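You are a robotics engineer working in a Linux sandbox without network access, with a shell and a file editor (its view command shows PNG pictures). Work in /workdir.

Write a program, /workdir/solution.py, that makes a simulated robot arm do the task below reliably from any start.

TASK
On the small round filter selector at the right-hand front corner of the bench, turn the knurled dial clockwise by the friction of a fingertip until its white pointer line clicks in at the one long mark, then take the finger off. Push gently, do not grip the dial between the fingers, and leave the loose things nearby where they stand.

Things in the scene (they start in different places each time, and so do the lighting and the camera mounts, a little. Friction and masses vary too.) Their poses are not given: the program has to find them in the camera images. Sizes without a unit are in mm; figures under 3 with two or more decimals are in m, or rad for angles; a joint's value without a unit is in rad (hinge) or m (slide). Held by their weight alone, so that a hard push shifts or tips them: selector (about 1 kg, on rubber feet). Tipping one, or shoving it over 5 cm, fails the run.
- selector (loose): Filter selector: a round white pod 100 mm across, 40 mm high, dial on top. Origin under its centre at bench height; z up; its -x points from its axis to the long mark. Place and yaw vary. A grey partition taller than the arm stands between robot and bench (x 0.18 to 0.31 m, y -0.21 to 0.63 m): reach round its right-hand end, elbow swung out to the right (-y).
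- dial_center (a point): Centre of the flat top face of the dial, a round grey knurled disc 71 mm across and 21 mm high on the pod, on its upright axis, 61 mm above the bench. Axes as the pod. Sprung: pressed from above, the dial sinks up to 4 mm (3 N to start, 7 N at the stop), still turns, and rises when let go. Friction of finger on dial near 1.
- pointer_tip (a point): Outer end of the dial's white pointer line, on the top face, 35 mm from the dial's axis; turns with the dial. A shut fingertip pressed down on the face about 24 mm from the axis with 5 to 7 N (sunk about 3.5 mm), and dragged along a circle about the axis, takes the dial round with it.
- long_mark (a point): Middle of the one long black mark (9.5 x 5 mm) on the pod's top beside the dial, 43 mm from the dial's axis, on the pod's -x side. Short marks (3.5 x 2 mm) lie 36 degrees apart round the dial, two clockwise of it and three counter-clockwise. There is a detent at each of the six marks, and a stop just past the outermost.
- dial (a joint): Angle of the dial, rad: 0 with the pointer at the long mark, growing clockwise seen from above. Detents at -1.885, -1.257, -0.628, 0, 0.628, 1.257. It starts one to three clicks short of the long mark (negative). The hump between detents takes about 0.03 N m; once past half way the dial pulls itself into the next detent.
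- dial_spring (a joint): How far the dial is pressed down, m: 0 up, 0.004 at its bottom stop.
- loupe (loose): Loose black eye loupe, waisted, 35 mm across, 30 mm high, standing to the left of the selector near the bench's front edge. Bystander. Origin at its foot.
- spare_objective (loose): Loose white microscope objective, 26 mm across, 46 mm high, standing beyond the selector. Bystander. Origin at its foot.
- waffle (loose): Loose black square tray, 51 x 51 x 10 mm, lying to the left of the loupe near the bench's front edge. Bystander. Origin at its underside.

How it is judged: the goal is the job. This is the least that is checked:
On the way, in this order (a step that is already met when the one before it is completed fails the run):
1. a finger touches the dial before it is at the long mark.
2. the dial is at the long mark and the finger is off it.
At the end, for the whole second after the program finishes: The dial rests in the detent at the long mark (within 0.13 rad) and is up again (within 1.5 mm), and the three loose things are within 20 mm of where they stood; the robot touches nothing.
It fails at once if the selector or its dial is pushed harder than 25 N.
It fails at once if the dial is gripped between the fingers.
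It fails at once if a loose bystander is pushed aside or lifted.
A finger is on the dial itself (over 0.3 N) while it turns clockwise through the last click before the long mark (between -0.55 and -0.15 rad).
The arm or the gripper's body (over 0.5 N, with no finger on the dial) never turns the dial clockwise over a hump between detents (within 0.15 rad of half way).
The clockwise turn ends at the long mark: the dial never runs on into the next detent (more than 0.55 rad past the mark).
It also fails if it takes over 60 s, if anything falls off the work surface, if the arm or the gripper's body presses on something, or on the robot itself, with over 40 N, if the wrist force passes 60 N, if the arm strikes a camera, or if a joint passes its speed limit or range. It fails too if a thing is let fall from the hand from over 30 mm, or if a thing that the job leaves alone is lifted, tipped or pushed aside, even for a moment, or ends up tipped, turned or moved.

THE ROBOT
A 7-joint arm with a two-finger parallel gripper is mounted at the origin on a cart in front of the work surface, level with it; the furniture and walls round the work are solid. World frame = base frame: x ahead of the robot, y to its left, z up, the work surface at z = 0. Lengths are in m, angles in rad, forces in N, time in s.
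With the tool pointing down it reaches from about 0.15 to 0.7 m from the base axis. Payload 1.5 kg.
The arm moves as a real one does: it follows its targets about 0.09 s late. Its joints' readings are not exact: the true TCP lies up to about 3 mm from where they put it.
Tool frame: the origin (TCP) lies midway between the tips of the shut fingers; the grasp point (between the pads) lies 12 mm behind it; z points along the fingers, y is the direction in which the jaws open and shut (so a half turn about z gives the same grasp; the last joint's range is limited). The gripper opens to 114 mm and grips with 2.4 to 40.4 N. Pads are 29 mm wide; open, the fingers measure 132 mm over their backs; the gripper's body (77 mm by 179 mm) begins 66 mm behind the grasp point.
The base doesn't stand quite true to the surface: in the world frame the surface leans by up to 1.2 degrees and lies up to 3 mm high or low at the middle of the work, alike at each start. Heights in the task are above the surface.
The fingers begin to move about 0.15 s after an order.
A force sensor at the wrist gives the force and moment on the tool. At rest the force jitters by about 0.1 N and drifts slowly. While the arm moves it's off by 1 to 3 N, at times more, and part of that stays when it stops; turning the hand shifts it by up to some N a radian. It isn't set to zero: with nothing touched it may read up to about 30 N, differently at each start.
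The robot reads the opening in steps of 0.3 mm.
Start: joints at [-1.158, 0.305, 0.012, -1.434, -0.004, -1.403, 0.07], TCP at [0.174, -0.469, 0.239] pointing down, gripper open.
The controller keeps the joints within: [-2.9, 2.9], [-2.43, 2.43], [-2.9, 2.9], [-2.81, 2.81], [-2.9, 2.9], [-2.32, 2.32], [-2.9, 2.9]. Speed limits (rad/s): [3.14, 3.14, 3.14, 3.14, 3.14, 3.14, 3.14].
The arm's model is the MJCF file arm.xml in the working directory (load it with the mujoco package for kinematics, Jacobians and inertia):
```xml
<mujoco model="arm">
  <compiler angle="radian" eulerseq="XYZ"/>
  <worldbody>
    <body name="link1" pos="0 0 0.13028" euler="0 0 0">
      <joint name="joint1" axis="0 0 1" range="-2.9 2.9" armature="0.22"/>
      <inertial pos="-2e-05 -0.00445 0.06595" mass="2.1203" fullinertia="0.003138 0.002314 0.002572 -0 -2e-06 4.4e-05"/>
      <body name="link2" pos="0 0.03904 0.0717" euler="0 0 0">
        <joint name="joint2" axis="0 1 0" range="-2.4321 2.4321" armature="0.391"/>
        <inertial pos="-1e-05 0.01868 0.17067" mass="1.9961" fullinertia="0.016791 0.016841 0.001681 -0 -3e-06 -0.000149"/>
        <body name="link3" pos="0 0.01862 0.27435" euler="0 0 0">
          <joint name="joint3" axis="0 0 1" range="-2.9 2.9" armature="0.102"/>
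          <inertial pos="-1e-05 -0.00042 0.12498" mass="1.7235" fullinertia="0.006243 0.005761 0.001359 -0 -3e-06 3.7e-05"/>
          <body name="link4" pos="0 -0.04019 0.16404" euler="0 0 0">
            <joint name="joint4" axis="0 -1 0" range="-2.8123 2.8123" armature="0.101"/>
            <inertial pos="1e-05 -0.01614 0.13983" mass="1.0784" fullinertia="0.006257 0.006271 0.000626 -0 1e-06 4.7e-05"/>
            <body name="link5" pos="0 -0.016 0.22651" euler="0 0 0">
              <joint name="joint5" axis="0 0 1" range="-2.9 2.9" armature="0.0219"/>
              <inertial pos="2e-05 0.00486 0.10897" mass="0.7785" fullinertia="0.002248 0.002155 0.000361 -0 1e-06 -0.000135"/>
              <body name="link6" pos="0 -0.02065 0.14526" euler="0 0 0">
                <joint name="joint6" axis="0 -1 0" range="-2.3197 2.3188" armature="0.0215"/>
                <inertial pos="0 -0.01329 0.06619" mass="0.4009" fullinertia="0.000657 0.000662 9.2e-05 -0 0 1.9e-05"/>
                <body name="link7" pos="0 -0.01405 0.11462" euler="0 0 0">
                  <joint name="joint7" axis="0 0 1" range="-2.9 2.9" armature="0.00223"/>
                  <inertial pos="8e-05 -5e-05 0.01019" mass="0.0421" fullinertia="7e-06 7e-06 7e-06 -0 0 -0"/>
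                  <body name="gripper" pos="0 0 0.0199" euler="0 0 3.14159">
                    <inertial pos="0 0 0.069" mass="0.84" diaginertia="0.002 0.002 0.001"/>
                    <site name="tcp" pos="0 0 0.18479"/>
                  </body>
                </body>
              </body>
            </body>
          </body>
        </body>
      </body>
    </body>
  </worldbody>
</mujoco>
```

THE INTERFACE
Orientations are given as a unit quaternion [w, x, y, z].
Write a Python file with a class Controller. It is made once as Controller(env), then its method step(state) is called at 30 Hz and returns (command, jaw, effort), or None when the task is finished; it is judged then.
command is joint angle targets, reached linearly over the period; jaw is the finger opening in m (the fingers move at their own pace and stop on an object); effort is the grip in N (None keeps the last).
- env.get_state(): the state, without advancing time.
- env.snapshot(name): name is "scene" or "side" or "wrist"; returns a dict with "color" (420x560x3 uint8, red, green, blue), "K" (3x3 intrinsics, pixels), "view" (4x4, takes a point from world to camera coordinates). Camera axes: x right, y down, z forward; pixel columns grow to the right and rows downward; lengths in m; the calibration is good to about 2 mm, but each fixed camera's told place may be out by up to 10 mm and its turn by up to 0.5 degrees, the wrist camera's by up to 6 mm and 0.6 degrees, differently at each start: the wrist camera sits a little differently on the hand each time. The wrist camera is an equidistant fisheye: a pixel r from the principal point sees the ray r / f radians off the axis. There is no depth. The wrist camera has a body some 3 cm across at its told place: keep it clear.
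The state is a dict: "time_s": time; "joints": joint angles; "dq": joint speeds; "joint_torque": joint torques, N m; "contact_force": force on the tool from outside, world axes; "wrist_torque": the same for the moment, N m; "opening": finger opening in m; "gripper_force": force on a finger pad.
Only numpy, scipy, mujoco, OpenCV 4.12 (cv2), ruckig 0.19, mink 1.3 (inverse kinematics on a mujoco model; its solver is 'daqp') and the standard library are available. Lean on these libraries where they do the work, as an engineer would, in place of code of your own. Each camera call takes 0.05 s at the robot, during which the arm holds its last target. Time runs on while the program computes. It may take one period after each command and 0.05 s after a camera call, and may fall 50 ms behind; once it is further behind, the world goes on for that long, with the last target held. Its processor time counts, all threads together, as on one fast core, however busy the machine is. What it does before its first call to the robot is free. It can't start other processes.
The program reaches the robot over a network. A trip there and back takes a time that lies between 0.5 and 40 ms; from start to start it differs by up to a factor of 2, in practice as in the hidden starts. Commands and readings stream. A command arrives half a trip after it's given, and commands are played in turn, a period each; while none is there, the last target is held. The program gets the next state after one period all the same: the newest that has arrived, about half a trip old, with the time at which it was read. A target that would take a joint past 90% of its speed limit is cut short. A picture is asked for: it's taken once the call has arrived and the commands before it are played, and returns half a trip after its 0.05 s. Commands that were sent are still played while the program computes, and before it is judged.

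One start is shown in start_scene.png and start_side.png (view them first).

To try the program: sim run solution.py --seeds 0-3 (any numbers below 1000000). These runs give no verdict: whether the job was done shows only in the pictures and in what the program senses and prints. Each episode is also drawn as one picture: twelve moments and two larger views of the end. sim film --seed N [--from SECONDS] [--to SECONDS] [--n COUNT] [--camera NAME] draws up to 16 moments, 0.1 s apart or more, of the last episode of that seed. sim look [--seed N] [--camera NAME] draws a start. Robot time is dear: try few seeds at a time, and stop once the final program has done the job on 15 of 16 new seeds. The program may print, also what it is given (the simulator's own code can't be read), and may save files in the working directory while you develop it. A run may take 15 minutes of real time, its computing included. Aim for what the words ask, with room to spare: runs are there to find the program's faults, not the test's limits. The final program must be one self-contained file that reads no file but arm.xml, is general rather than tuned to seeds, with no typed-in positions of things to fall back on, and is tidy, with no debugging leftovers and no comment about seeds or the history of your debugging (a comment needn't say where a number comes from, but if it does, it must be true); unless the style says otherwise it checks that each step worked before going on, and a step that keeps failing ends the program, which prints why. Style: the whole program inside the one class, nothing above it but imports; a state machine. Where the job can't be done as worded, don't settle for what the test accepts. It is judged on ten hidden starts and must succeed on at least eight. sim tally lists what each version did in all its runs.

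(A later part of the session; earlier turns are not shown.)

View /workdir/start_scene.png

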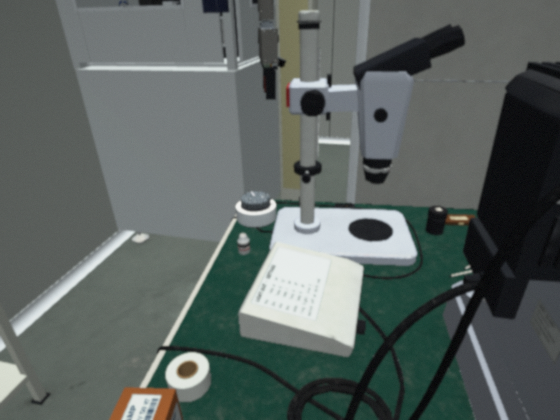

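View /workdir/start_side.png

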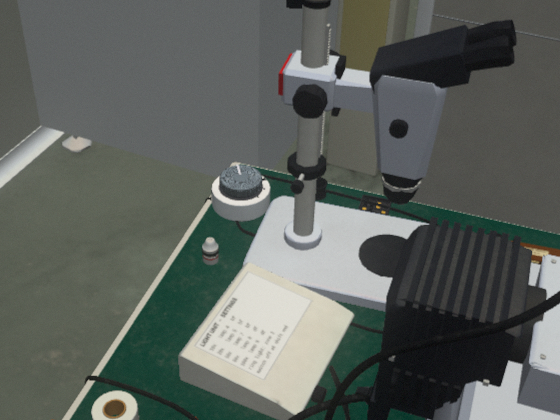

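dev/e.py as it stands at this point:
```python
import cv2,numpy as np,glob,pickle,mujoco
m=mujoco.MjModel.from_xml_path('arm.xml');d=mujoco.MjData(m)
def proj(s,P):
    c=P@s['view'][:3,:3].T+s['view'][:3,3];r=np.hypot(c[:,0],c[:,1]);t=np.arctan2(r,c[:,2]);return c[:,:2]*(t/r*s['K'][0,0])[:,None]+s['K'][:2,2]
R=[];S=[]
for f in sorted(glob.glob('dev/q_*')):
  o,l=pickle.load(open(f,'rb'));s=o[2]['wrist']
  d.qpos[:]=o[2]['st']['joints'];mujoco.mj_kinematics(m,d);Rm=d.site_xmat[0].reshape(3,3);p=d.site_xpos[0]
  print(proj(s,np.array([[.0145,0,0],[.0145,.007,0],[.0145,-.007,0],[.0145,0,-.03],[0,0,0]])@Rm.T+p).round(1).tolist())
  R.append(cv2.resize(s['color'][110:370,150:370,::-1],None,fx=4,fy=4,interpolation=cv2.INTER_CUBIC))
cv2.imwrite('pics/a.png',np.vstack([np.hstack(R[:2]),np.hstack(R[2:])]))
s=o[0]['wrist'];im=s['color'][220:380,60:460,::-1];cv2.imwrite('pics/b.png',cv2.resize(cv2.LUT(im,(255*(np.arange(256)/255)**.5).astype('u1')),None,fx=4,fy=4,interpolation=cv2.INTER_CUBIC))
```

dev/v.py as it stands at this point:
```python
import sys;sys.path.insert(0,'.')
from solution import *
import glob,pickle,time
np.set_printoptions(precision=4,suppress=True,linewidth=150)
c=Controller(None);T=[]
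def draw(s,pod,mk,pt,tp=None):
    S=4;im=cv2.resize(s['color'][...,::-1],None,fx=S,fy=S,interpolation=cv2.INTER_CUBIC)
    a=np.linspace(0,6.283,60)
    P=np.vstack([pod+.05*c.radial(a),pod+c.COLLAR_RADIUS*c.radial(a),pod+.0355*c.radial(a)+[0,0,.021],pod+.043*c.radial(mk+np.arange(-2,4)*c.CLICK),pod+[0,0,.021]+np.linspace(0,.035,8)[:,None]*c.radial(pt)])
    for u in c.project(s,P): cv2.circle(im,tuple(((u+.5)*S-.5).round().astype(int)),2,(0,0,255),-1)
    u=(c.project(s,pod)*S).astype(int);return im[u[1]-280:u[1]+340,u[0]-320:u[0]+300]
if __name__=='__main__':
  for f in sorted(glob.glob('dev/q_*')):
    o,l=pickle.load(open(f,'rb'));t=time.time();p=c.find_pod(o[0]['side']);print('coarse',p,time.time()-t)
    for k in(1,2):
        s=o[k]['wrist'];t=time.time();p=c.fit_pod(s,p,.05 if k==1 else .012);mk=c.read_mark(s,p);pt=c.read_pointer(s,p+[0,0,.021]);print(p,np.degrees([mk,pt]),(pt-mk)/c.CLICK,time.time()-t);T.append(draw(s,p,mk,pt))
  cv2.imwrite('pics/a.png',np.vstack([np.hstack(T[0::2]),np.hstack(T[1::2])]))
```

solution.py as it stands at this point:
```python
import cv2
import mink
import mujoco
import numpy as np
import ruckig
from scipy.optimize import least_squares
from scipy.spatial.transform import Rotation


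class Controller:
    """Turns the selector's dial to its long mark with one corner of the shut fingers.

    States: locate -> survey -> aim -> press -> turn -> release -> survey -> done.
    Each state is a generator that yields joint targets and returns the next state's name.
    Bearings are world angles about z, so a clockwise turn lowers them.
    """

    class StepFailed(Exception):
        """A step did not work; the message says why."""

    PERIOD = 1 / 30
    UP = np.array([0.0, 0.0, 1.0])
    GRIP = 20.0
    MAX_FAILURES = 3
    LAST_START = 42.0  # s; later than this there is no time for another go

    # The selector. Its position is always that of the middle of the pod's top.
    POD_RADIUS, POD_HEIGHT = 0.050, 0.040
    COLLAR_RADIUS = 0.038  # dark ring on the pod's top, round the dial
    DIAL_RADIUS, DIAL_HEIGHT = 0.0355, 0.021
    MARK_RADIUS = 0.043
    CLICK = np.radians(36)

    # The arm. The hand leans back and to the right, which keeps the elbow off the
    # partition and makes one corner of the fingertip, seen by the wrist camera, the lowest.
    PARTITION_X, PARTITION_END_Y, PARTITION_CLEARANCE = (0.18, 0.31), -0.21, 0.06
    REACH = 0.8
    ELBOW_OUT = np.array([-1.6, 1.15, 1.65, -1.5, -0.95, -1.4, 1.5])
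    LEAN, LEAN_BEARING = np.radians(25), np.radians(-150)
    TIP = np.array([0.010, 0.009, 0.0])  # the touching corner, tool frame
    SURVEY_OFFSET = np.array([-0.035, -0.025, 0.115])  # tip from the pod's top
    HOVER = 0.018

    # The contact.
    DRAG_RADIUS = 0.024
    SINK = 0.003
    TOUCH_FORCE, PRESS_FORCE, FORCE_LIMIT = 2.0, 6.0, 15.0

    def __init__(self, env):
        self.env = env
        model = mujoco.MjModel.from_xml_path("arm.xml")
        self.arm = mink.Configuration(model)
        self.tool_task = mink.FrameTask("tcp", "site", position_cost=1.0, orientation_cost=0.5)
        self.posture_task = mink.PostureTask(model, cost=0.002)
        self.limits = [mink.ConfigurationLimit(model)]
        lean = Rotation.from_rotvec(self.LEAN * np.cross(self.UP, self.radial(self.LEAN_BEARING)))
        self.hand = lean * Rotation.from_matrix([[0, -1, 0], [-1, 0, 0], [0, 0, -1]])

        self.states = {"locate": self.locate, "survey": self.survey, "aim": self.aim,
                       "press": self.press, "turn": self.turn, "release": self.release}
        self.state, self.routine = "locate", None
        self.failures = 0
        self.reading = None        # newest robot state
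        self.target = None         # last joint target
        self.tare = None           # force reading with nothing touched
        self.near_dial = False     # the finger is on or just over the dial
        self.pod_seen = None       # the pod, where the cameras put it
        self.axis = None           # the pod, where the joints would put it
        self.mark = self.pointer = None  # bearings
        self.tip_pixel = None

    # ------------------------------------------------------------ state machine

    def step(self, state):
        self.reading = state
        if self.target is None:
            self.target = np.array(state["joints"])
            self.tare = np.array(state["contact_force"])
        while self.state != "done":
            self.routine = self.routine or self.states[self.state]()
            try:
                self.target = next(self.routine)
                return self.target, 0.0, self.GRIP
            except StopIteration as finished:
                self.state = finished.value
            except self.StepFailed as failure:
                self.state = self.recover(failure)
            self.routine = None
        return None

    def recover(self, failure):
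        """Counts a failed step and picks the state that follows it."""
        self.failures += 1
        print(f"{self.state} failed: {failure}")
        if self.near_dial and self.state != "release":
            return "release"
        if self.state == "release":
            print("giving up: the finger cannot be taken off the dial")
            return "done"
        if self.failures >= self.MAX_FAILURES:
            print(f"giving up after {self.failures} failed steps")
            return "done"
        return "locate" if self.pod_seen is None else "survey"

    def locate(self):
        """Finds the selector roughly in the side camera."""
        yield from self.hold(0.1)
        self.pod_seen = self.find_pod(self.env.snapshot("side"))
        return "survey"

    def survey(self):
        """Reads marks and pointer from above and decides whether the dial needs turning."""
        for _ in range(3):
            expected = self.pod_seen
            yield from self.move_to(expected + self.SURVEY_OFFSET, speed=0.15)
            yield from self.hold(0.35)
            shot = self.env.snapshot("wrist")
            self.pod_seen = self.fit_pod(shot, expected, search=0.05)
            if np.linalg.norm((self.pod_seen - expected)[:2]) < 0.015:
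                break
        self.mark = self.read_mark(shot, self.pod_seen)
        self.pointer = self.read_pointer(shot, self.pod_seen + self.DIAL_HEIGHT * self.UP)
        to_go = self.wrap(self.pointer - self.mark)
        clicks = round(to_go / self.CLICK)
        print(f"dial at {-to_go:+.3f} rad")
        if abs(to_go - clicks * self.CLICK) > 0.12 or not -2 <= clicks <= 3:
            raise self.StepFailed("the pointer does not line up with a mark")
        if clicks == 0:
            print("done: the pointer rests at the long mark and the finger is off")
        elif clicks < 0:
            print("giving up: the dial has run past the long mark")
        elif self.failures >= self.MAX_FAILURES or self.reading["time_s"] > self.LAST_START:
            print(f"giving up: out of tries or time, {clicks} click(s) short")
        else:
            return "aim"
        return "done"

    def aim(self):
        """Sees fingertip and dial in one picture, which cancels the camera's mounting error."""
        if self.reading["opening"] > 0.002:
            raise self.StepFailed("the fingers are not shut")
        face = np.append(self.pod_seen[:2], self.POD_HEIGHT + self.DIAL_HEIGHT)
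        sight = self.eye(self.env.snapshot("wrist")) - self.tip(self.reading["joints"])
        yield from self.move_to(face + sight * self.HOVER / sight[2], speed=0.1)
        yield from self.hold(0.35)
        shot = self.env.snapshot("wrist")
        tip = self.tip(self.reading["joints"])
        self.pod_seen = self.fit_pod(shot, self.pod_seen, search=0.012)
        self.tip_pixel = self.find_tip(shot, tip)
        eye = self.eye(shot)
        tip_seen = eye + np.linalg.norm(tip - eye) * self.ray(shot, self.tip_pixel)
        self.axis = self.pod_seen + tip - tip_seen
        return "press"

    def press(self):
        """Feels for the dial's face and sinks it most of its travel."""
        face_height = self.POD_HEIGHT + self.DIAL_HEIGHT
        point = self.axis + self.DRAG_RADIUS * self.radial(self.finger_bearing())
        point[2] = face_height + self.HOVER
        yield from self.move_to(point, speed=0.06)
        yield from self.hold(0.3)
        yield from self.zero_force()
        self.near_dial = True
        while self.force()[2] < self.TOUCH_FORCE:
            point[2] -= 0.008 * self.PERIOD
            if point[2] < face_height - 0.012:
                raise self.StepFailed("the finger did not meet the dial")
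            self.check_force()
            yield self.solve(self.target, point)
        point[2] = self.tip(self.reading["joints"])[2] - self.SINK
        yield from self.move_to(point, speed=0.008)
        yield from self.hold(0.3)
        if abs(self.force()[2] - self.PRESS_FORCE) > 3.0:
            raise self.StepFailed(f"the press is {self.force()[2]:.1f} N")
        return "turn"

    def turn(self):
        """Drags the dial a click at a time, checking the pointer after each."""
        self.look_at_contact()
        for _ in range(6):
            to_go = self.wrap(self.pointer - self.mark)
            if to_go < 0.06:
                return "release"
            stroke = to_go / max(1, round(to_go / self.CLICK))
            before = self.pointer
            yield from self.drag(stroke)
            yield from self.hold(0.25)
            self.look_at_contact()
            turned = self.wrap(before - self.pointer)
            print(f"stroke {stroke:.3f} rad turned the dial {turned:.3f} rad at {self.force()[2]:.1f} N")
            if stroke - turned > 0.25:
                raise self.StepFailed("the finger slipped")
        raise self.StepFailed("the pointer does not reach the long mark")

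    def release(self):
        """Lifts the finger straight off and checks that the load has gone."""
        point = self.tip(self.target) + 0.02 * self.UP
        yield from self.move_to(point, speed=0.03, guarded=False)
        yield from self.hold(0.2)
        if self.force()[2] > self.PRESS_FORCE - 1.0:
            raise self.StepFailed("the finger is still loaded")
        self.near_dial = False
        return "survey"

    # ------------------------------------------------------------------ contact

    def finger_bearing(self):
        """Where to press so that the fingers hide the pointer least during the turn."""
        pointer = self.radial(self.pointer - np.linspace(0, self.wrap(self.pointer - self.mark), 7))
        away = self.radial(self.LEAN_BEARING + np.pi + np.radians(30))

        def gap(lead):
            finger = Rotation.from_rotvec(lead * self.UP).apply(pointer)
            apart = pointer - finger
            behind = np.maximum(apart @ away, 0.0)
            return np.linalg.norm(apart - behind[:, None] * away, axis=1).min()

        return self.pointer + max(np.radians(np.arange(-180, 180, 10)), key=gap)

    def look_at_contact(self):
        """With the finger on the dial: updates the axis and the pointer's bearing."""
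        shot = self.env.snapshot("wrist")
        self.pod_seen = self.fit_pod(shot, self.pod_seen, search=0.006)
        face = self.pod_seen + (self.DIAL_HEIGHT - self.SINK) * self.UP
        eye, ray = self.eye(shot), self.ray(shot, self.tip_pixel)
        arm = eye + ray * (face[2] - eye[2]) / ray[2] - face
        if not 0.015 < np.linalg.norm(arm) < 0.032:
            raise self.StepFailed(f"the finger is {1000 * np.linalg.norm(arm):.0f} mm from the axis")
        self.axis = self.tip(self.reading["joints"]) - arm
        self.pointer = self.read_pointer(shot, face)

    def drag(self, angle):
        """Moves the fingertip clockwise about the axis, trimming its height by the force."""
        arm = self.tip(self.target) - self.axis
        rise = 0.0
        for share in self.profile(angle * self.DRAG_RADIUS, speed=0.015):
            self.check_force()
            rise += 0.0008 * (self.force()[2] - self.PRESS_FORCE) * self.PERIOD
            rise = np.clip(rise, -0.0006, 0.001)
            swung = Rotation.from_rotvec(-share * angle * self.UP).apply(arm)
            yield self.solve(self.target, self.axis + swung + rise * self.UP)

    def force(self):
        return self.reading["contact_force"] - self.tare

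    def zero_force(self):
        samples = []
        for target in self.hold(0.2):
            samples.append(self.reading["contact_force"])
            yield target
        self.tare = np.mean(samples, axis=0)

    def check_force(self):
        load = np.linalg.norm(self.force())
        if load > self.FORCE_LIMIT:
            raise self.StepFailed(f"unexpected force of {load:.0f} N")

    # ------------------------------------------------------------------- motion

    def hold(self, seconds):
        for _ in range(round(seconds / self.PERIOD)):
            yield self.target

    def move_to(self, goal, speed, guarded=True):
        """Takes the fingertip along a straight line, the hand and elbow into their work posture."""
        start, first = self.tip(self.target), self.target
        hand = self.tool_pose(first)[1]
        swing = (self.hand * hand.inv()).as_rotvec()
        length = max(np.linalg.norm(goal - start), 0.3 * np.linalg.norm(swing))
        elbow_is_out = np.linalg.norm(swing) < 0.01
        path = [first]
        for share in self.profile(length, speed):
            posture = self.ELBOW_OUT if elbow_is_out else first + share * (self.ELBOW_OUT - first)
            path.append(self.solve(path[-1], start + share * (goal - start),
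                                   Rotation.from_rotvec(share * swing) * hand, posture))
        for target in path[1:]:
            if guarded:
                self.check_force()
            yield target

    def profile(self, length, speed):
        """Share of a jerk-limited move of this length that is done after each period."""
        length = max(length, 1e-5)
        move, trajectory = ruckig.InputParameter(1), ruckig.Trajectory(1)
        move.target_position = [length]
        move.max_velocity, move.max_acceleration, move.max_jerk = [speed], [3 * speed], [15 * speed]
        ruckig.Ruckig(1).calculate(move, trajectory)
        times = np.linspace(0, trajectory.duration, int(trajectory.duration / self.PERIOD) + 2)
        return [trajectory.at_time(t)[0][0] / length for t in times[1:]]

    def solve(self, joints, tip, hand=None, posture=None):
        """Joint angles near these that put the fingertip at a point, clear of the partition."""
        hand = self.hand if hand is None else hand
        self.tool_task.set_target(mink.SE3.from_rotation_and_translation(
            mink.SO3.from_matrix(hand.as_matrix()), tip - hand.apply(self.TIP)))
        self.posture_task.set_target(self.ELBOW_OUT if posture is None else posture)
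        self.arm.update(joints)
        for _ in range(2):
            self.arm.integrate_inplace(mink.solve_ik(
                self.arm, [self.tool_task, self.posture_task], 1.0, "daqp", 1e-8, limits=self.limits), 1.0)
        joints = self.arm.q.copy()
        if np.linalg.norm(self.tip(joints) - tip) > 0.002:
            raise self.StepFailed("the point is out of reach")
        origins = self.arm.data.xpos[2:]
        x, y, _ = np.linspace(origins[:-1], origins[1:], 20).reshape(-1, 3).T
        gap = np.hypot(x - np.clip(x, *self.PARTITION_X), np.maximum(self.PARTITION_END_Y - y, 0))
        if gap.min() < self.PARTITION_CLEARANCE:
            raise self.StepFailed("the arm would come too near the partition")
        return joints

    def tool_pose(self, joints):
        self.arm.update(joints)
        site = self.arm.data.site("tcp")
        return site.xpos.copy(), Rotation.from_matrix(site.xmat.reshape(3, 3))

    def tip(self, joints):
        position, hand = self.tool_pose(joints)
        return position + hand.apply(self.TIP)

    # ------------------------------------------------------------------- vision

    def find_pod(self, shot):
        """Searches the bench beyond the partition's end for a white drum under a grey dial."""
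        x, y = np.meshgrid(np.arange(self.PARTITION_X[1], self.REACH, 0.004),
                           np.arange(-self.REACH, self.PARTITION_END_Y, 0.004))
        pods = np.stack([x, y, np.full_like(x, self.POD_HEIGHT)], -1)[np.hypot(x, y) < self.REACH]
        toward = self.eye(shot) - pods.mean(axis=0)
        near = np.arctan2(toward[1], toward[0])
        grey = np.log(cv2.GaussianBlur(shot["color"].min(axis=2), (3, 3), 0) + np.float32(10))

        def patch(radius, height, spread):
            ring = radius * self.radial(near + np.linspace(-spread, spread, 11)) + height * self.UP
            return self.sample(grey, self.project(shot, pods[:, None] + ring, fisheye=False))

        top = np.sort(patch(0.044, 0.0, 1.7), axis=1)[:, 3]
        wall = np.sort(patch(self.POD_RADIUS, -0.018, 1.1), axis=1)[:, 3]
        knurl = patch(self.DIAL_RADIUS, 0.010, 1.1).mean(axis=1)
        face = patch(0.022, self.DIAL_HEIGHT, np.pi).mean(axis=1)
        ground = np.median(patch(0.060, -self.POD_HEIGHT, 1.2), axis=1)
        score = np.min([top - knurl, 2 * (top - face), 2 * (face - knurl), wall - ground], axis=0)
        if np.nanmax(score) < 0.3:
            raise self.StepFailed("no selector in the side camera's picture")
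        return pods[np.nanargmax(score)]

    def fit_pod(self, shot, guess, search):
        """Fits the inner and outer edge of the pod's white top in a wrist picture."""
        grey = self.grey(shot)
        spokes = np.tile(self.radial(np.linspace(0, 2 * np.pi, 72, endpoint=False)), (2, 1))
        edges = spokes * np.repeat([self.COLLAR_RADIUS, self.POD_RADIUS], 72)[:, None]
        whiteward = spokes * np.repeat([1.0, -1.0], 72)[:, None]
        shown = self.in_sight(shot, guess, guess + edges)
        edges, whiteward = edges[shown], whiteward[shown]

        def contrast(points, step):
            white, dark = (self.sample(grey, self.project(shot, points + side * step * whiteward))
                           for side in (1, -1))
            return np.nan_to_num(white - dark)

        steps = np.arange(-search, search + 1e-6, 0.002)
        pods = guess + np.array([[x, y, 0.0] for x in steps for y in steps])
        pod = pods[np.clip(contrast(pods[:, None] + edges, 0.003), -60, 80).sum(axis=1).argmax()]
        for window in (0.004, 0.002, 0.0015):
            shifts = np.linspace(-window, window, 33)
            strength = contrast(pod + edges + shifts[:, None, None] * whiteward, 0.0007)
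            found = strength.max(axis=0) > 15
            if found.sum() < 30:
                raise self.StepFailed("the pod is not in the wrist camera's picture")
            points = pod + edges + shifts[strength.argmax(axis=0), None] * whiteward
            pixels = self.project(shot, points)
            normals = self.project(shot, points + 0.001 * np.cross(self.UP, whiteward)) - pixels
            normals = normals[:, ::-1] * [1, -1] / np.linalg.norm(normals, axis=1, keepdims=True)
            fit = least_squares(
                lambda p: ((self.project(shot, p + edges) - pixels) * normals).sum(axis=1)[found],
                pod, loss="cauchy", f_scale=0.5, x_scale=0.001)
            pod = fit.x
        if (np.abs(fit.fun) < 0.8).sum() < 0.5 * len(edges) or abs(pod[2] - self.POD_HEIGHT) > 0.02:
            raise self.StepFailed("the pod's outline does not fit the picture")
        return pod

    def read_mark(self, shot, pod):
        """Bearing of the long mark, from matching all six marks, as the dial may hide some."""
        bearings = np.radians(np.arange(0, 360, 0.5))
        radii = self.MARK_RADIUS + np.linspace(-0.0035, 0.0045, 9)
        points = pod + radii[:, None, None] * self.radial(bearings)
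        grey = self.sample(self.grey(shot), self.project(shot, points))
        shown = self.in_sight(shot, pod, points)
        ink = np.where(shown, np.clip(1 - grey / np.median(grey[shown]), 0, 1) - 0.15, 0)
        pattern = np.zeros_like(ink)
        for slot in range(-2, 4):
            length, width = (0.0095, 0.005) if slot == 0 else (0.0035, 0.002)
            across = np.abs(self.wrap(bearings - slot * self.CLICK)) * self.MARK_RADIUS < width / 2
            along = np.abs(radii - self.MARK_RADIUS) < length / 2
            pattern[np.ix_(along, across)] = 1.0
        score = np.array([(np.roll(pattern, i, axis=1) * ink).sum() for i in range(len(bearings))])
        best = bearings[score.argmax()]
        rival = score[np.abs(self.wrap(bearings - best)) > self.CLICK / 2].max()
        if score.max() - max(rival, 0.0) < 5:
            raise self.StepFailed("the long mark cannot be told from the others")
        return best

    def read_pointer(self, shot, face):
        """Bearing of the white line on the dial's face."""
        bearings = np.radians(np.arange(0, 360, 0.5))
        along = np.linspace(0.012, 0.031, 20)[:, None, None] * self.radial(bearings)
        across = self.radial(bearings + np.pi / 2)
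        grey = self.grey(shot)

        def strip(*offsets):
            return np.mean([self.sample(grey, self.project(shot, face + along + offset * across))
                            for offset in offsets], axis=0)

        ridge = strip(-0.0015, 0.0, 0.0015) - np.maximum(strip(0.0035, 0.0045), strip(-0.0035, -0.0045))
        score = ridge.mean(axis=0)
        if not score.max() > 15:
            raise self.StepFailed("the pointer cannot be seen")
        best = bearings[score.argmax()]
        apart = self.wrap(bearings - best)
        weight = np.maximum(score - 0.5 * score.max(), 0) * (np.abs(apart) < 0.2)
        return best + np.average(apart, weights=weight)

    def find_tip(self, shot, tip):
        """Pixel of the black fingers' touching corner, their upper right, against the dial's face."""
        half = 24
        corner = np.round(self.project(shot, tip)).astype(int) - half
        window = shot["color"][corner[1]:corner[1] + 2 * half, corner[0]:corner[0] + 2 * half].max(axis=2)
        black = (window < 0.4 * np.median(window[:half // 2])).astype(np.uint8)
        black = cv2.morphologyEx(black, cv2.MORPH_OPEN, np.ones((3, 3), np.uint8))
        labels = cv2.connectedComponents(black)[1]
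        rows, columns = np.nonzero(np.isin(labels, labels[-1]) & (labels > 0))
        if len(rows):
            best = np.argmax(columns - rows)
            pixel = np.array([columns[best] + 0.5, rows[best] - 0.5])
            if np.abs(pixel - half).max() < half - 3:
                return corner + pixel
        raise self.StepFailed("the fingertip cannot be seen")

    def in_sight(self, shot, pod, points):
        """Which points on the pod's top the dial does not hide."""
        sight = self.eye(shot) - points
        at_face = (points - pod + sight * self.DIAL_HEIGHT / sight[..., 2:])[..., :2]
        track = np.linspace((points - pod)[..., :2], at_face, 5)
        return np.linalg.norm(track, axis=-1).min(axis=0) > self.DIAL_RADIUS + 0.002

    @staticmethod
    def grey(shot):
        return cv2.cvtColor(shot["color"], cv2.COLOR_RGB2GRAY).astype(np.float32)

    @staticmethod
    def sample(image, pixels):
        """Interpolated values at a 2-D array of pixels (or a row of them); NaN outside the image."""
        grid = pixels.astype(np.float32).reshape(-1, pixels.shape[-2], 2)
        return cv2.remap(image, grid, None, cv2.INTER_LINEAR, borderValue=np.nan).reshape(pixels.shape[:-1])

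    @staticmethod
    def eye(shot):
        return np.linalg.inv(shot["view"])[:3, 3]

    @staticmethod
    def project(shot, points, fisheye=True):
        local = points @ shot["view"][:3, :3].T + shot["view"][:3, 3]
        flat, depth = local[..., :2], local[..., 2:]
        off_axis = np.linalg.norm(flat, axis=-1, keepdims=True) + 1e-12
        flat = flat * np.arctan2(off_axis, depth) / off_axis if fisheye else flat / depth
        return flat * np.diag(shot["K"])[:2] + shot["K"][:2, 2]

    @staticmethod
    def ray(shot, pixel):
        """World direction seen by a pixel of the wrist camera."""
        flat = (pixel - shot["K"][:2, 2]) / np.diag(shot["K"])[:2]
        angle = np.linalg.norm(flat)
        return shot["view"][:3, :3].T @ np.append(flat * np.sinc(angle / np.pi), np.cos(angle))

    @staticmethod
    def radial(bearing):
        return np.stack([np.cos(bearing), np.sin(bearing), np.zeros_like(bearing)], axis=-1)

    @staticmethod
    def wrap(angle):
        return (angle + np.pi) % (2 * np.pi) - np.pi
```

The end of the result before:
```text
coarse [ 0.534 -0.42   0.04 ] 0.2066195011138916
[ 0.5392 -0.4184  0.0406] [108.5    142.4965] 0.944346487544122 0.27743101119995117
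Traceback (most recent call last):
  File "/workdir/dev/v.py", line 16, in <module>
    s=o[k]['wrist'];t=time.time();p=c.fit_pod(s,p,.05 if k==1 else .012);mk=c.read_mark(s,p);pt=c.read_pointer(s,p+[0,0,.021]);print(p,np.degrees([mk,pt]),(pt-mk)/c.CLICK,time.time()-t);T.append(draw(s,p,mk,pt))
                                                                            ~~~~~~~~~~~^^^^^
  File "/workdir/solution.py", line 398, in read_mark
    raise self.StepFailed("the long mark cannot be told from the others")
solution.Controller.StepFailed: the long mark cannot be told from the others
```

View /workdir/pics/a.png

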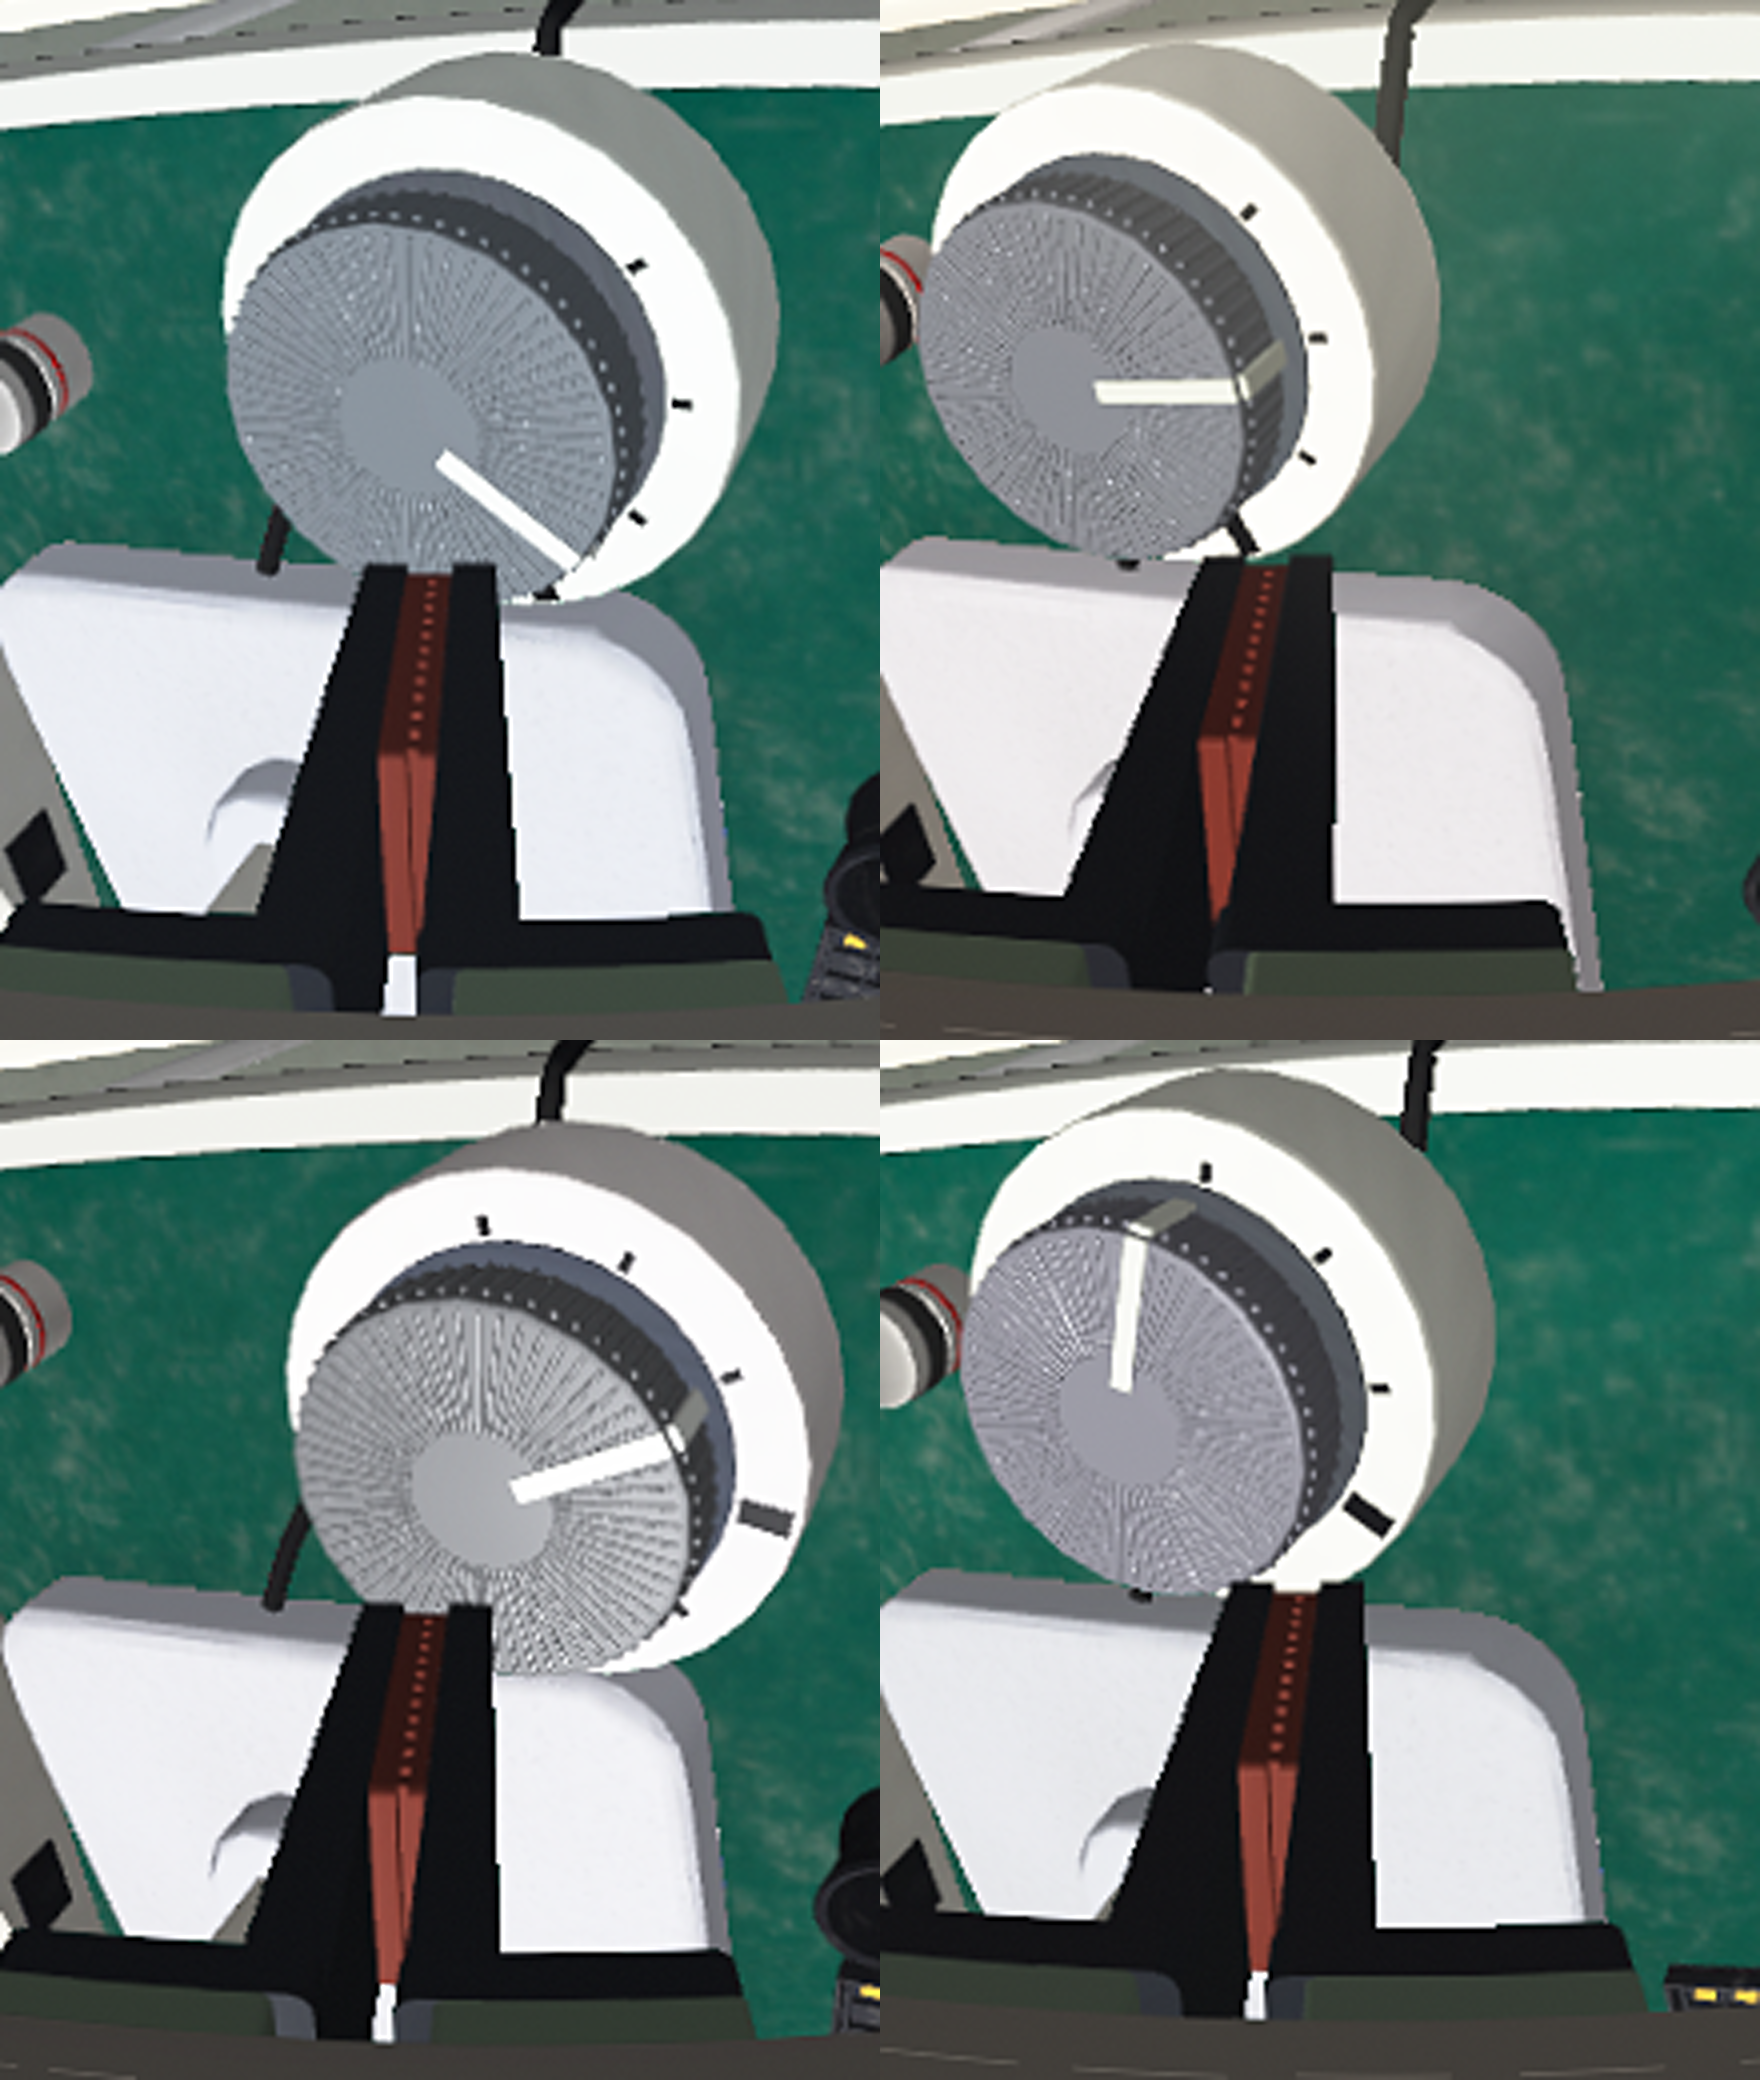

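```bash
cd /workdir; cat > dev/w.py <<'E'
import sys;sys.path.insert(0,'dev')
from v import *
T=[];U=[]
for f in sorted(glob.glob('dev/q_*')):
    o,l=pickle.load(open(f,'rb'));p=c.find_pod(o[0]['side']);print('coarse',p)
    for k in(1,2):
        s=o[k]['wrist'];p=c.fit_pod(s,p,.05 if k==1 else .012);print(p)
    for h,L in((0,T),(.021,U)):
        g=np.linspace(-.06,.06,480);X,Y=np.meshgrid(g,g);P=p+np.stack([-X,Y,0*X+h],-1)
        im=cv2.remap(s['color'][...,::-1].copy(),c.project(s,P).astype('f4'),None,cv2.INTER_CUBIC)
        for r in ((38,43,50) if h==0 else (10,35.5)): cv2.circle(im,(240,240),int(r*4),(0,0,255),1)
        cv2.circle(im,(240,240),2,(0,0,255),-1)
        L.append(im)
cv2.imwrite('pics/a.png',np.vstack([np.hstack(T),np.hstack(U)]))
E
python3 dev/w.py
```

View /workdir/pics/a.png

```text
coarse [ 0.534 -0.42   0.04 ]
[ 0.5392 -0.4184  0.0406]
[ 0.539  -0.4186  0.0405]
coarse [ 0.578 -0.424  0.04 ]
[ 0.5824 -0.4188  0.0404]
[ 0.5826 -0.4192  0.0409]
coarse [ 0.554 -0.404  0.04 ]
[ 0.5267 -0.4125  0.0371]
[ 0.527  -0.4132  0.0385]
coarse [ 0.566 -0.42   0.04 ]
[ 0.5713 -0.4218  0.0401]
[ 0.5714 -0.4223  0.0404]
```

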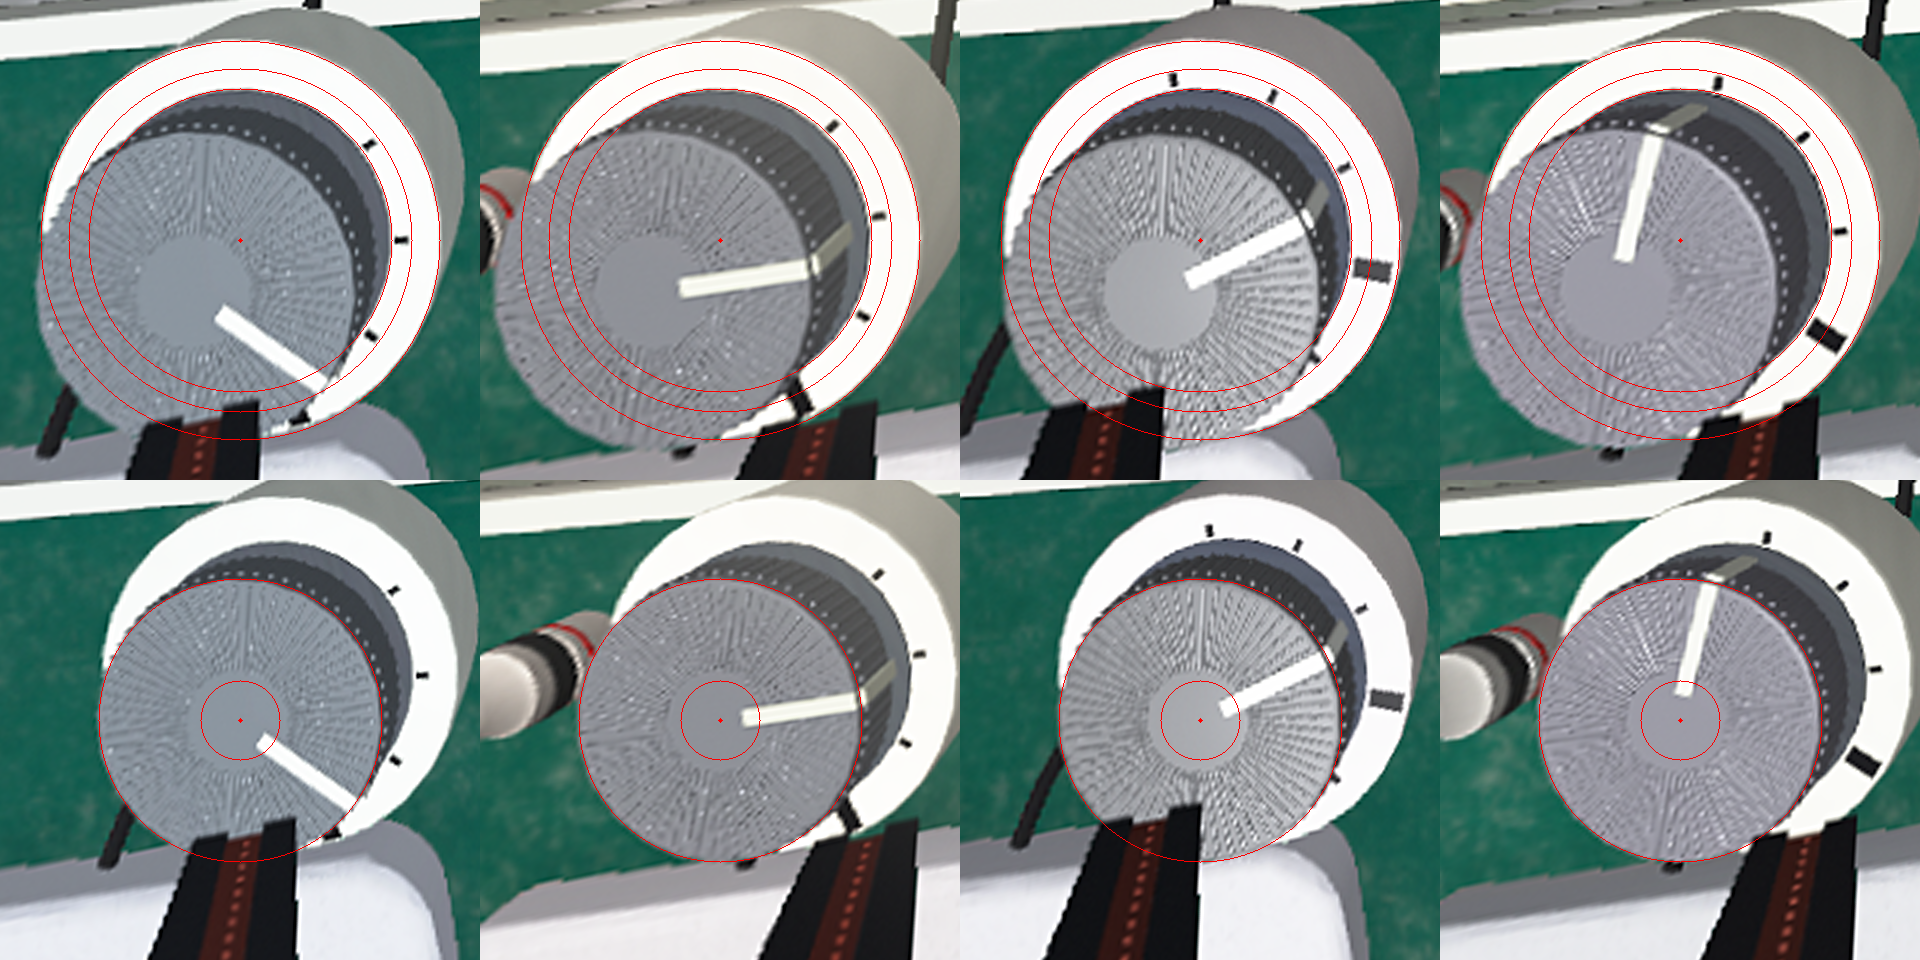

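```bash
cd /workdir; python3 - <<'E'
s=open('solution.py').read()
s=s.replace("    MARK_RADIUS = 0.043\n","    LONG_MARK = (0.043, 0.0095, 0.005)  # distance from the axis, length, width\n    SHORT_MARK = (0.0403, 0.0035, 0.002)\n    POINTER_RELIEF = 0.0008\n")
s=s.replace("COLLAR_RADIUS = 0.038 ","COLLAR_RADIUS = 0.0378 ")
s=s.replace("radii = self.MARK_RADIUS + np.linspace(-0.0035, 0.0045, 9)","radii = np.linspace(0.0393, 0.0473, 17)")
s=s.replace("""            length, width = (0.0095, 0.005) if slot == 0 else (0.0035, 0.002)
            across = np.abs(self.wrap(bearings - slot * self.CLICK)) * self.MARK_RADIUS < width / 2
            along = np.abs(radii - self.MARK_RADIUS) < length / 2
""","""            radius, length, width = self.LONG_MARK if slot == 0 else self.SHORT_MARK
            across = np.abs(self.wrap(bearings - slot * self.CLICK)) * radius < width / 2
            along = np.abs(radii - radius) < length / 2
""")
s=s.replace("0, 1) - 0.15, 0)","0, 1) - 0.25, 0)")
s=s.replace("""        grey = self.grey(shot)

        def strip""","""        grey = self.grey(shot)
        face = face + self.POINTER_RELIEF * self.UP

        def strip""")
open('solution.py','w').write(s)
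E
sed 's/^        if score.max() - max(rival/        print("  mark",score.max(),rival)\n&/; s/^        if not score.max() > 15/        print("  ptr",score.max())\n&/; s/^        if np.nanmax(score) < 0.3/        b=pods[np.nanargmax(score)];print("  pod",np.nanmax(score),np.nanmax(score[np.linalg.norm(pods-b,axis=1)>.04]))\n&/' solution.py > dev/dbg.py; sed -i 's/from solution import/sys.path.insert(0,"dev")\nfrom dbg import/' dev/v.py; python3 dev/v.py
for s in $(seq 8 31); do sim look --seed $s --camera side >/dev/null; done
cat > dev/x.py <<'E'
import sys;sys.path.insert(0,'dev')
from v import *
s=pickle.load(open(sorted(glob.glob('dev/q_*'))[0],'rb'))[0][0]['side'];T=[]
for i in range(2,32):
    im=cv2.imread(f'pics/look_{i}.png');s['color']=im[...,::-1].copy();p=c.find_pod(s)
    u=c.project(s,p+[0,0,.021],False);cv2.circle(im,tuple(u.round().astype(int)),2,(0,0,255),-1);T.append(cv2.resize(im[130:260,160:310],None,fx=2,fy=2))
cv2.imwrite('pics/b.png',np.vstack([np.hstack(T[i:i+6]) for i in range(0,30,6)]))
E
python3 dev/x.py
```

View /workdir/pics/b.png

```text
  pod 1.2588224 0.062442303
coarse [ 0.534 -0.42   0.04 ] 0.1785593032836914
  mark 41.164383 21.803478
  ptr 102.317764
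[ 0.5391 -0.4186  0.0407] [108.    143.787] 0.9940833732193757 0.35226869583129883
  mark 40.214043 28.552227
  ptr 103.6945
[ 0.5389 -0.4187  0.0407] [108.     143.1648] 0.9767988998700576 0.12655997276306152
  pod 1.1684351 0.15829992
coarse [ 0.578 -0.424  0.04 ] 0.16339588165283203
  mark 95.12707 19.926476
  ptr 89.429085
[ 0.5823 -0.4189  0.0405] [116.5    188.4374] 1.9982621460616454 0.23882317543029785
  mark 117.52246 28.103447
  ptr 94.65685
[ 0.5825 -0.4193  0.041 ] [116.5    188.3823] 1.9967317184995599 0.1263737678527832
  pod 1.1345091 0.1608448
coarse [ 0.554 -0.404  0.04 ] 0.17863750457763672
  mark 104.466545 23.46935
  ptr 75.73056
[ 0.5266 -0.4127  0.0374] [170.5    206.3898] 0.9969393469235839 0.27178359031677246
  mark 112.057526 23.380016
  ptr 78.807236
[ 0.5269 -0.4133  0.0387] [170.5    206.1632] 0.9906440463604277 0.11287283897399902
  pod 0.9916284 0.08802605
coarse [ 0.566 -0.42   0.04 ] 0.16578984260559082
  mark 136.41096 27.782095
  ptr 81.17999
[ 0.5713 -0.4219  0.0402] [147.5    256.6223] 3.0311742257475247 0.25371432304382324
  mark 151.07538 31.331781
  ptr 86.84194
[ 0.5713 -0.4224  0.0406] [147.   257.53] 3.0702770308507854 0.1318831443786621
  pod 1.1297951 0.19663906
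  pod 1.1217752 0.2787676
  pod 0.69979334 0.044062614
  pod 0.9120531 0.32172203
  pod 0.9479399 0.1631217
  pod 0.9446783 0.10242748
[ WARN:0@1.977] global loadsave.cpp:275 findDecoder imread_('pics/look_8.png'): can't open/read file: check file path/integrity
Traceback (most recent call last):
  File "/workdir/dev/x.py", line 5, in <module>
    im=cv2.imread(f'pics/look_{i}.png');s['color']=im[...,::-1].copy();p=c.find_pod(s)
                                                   ~~^^^^^^^^^^
TypeError: 'NoneType' object is not subscriptable
```

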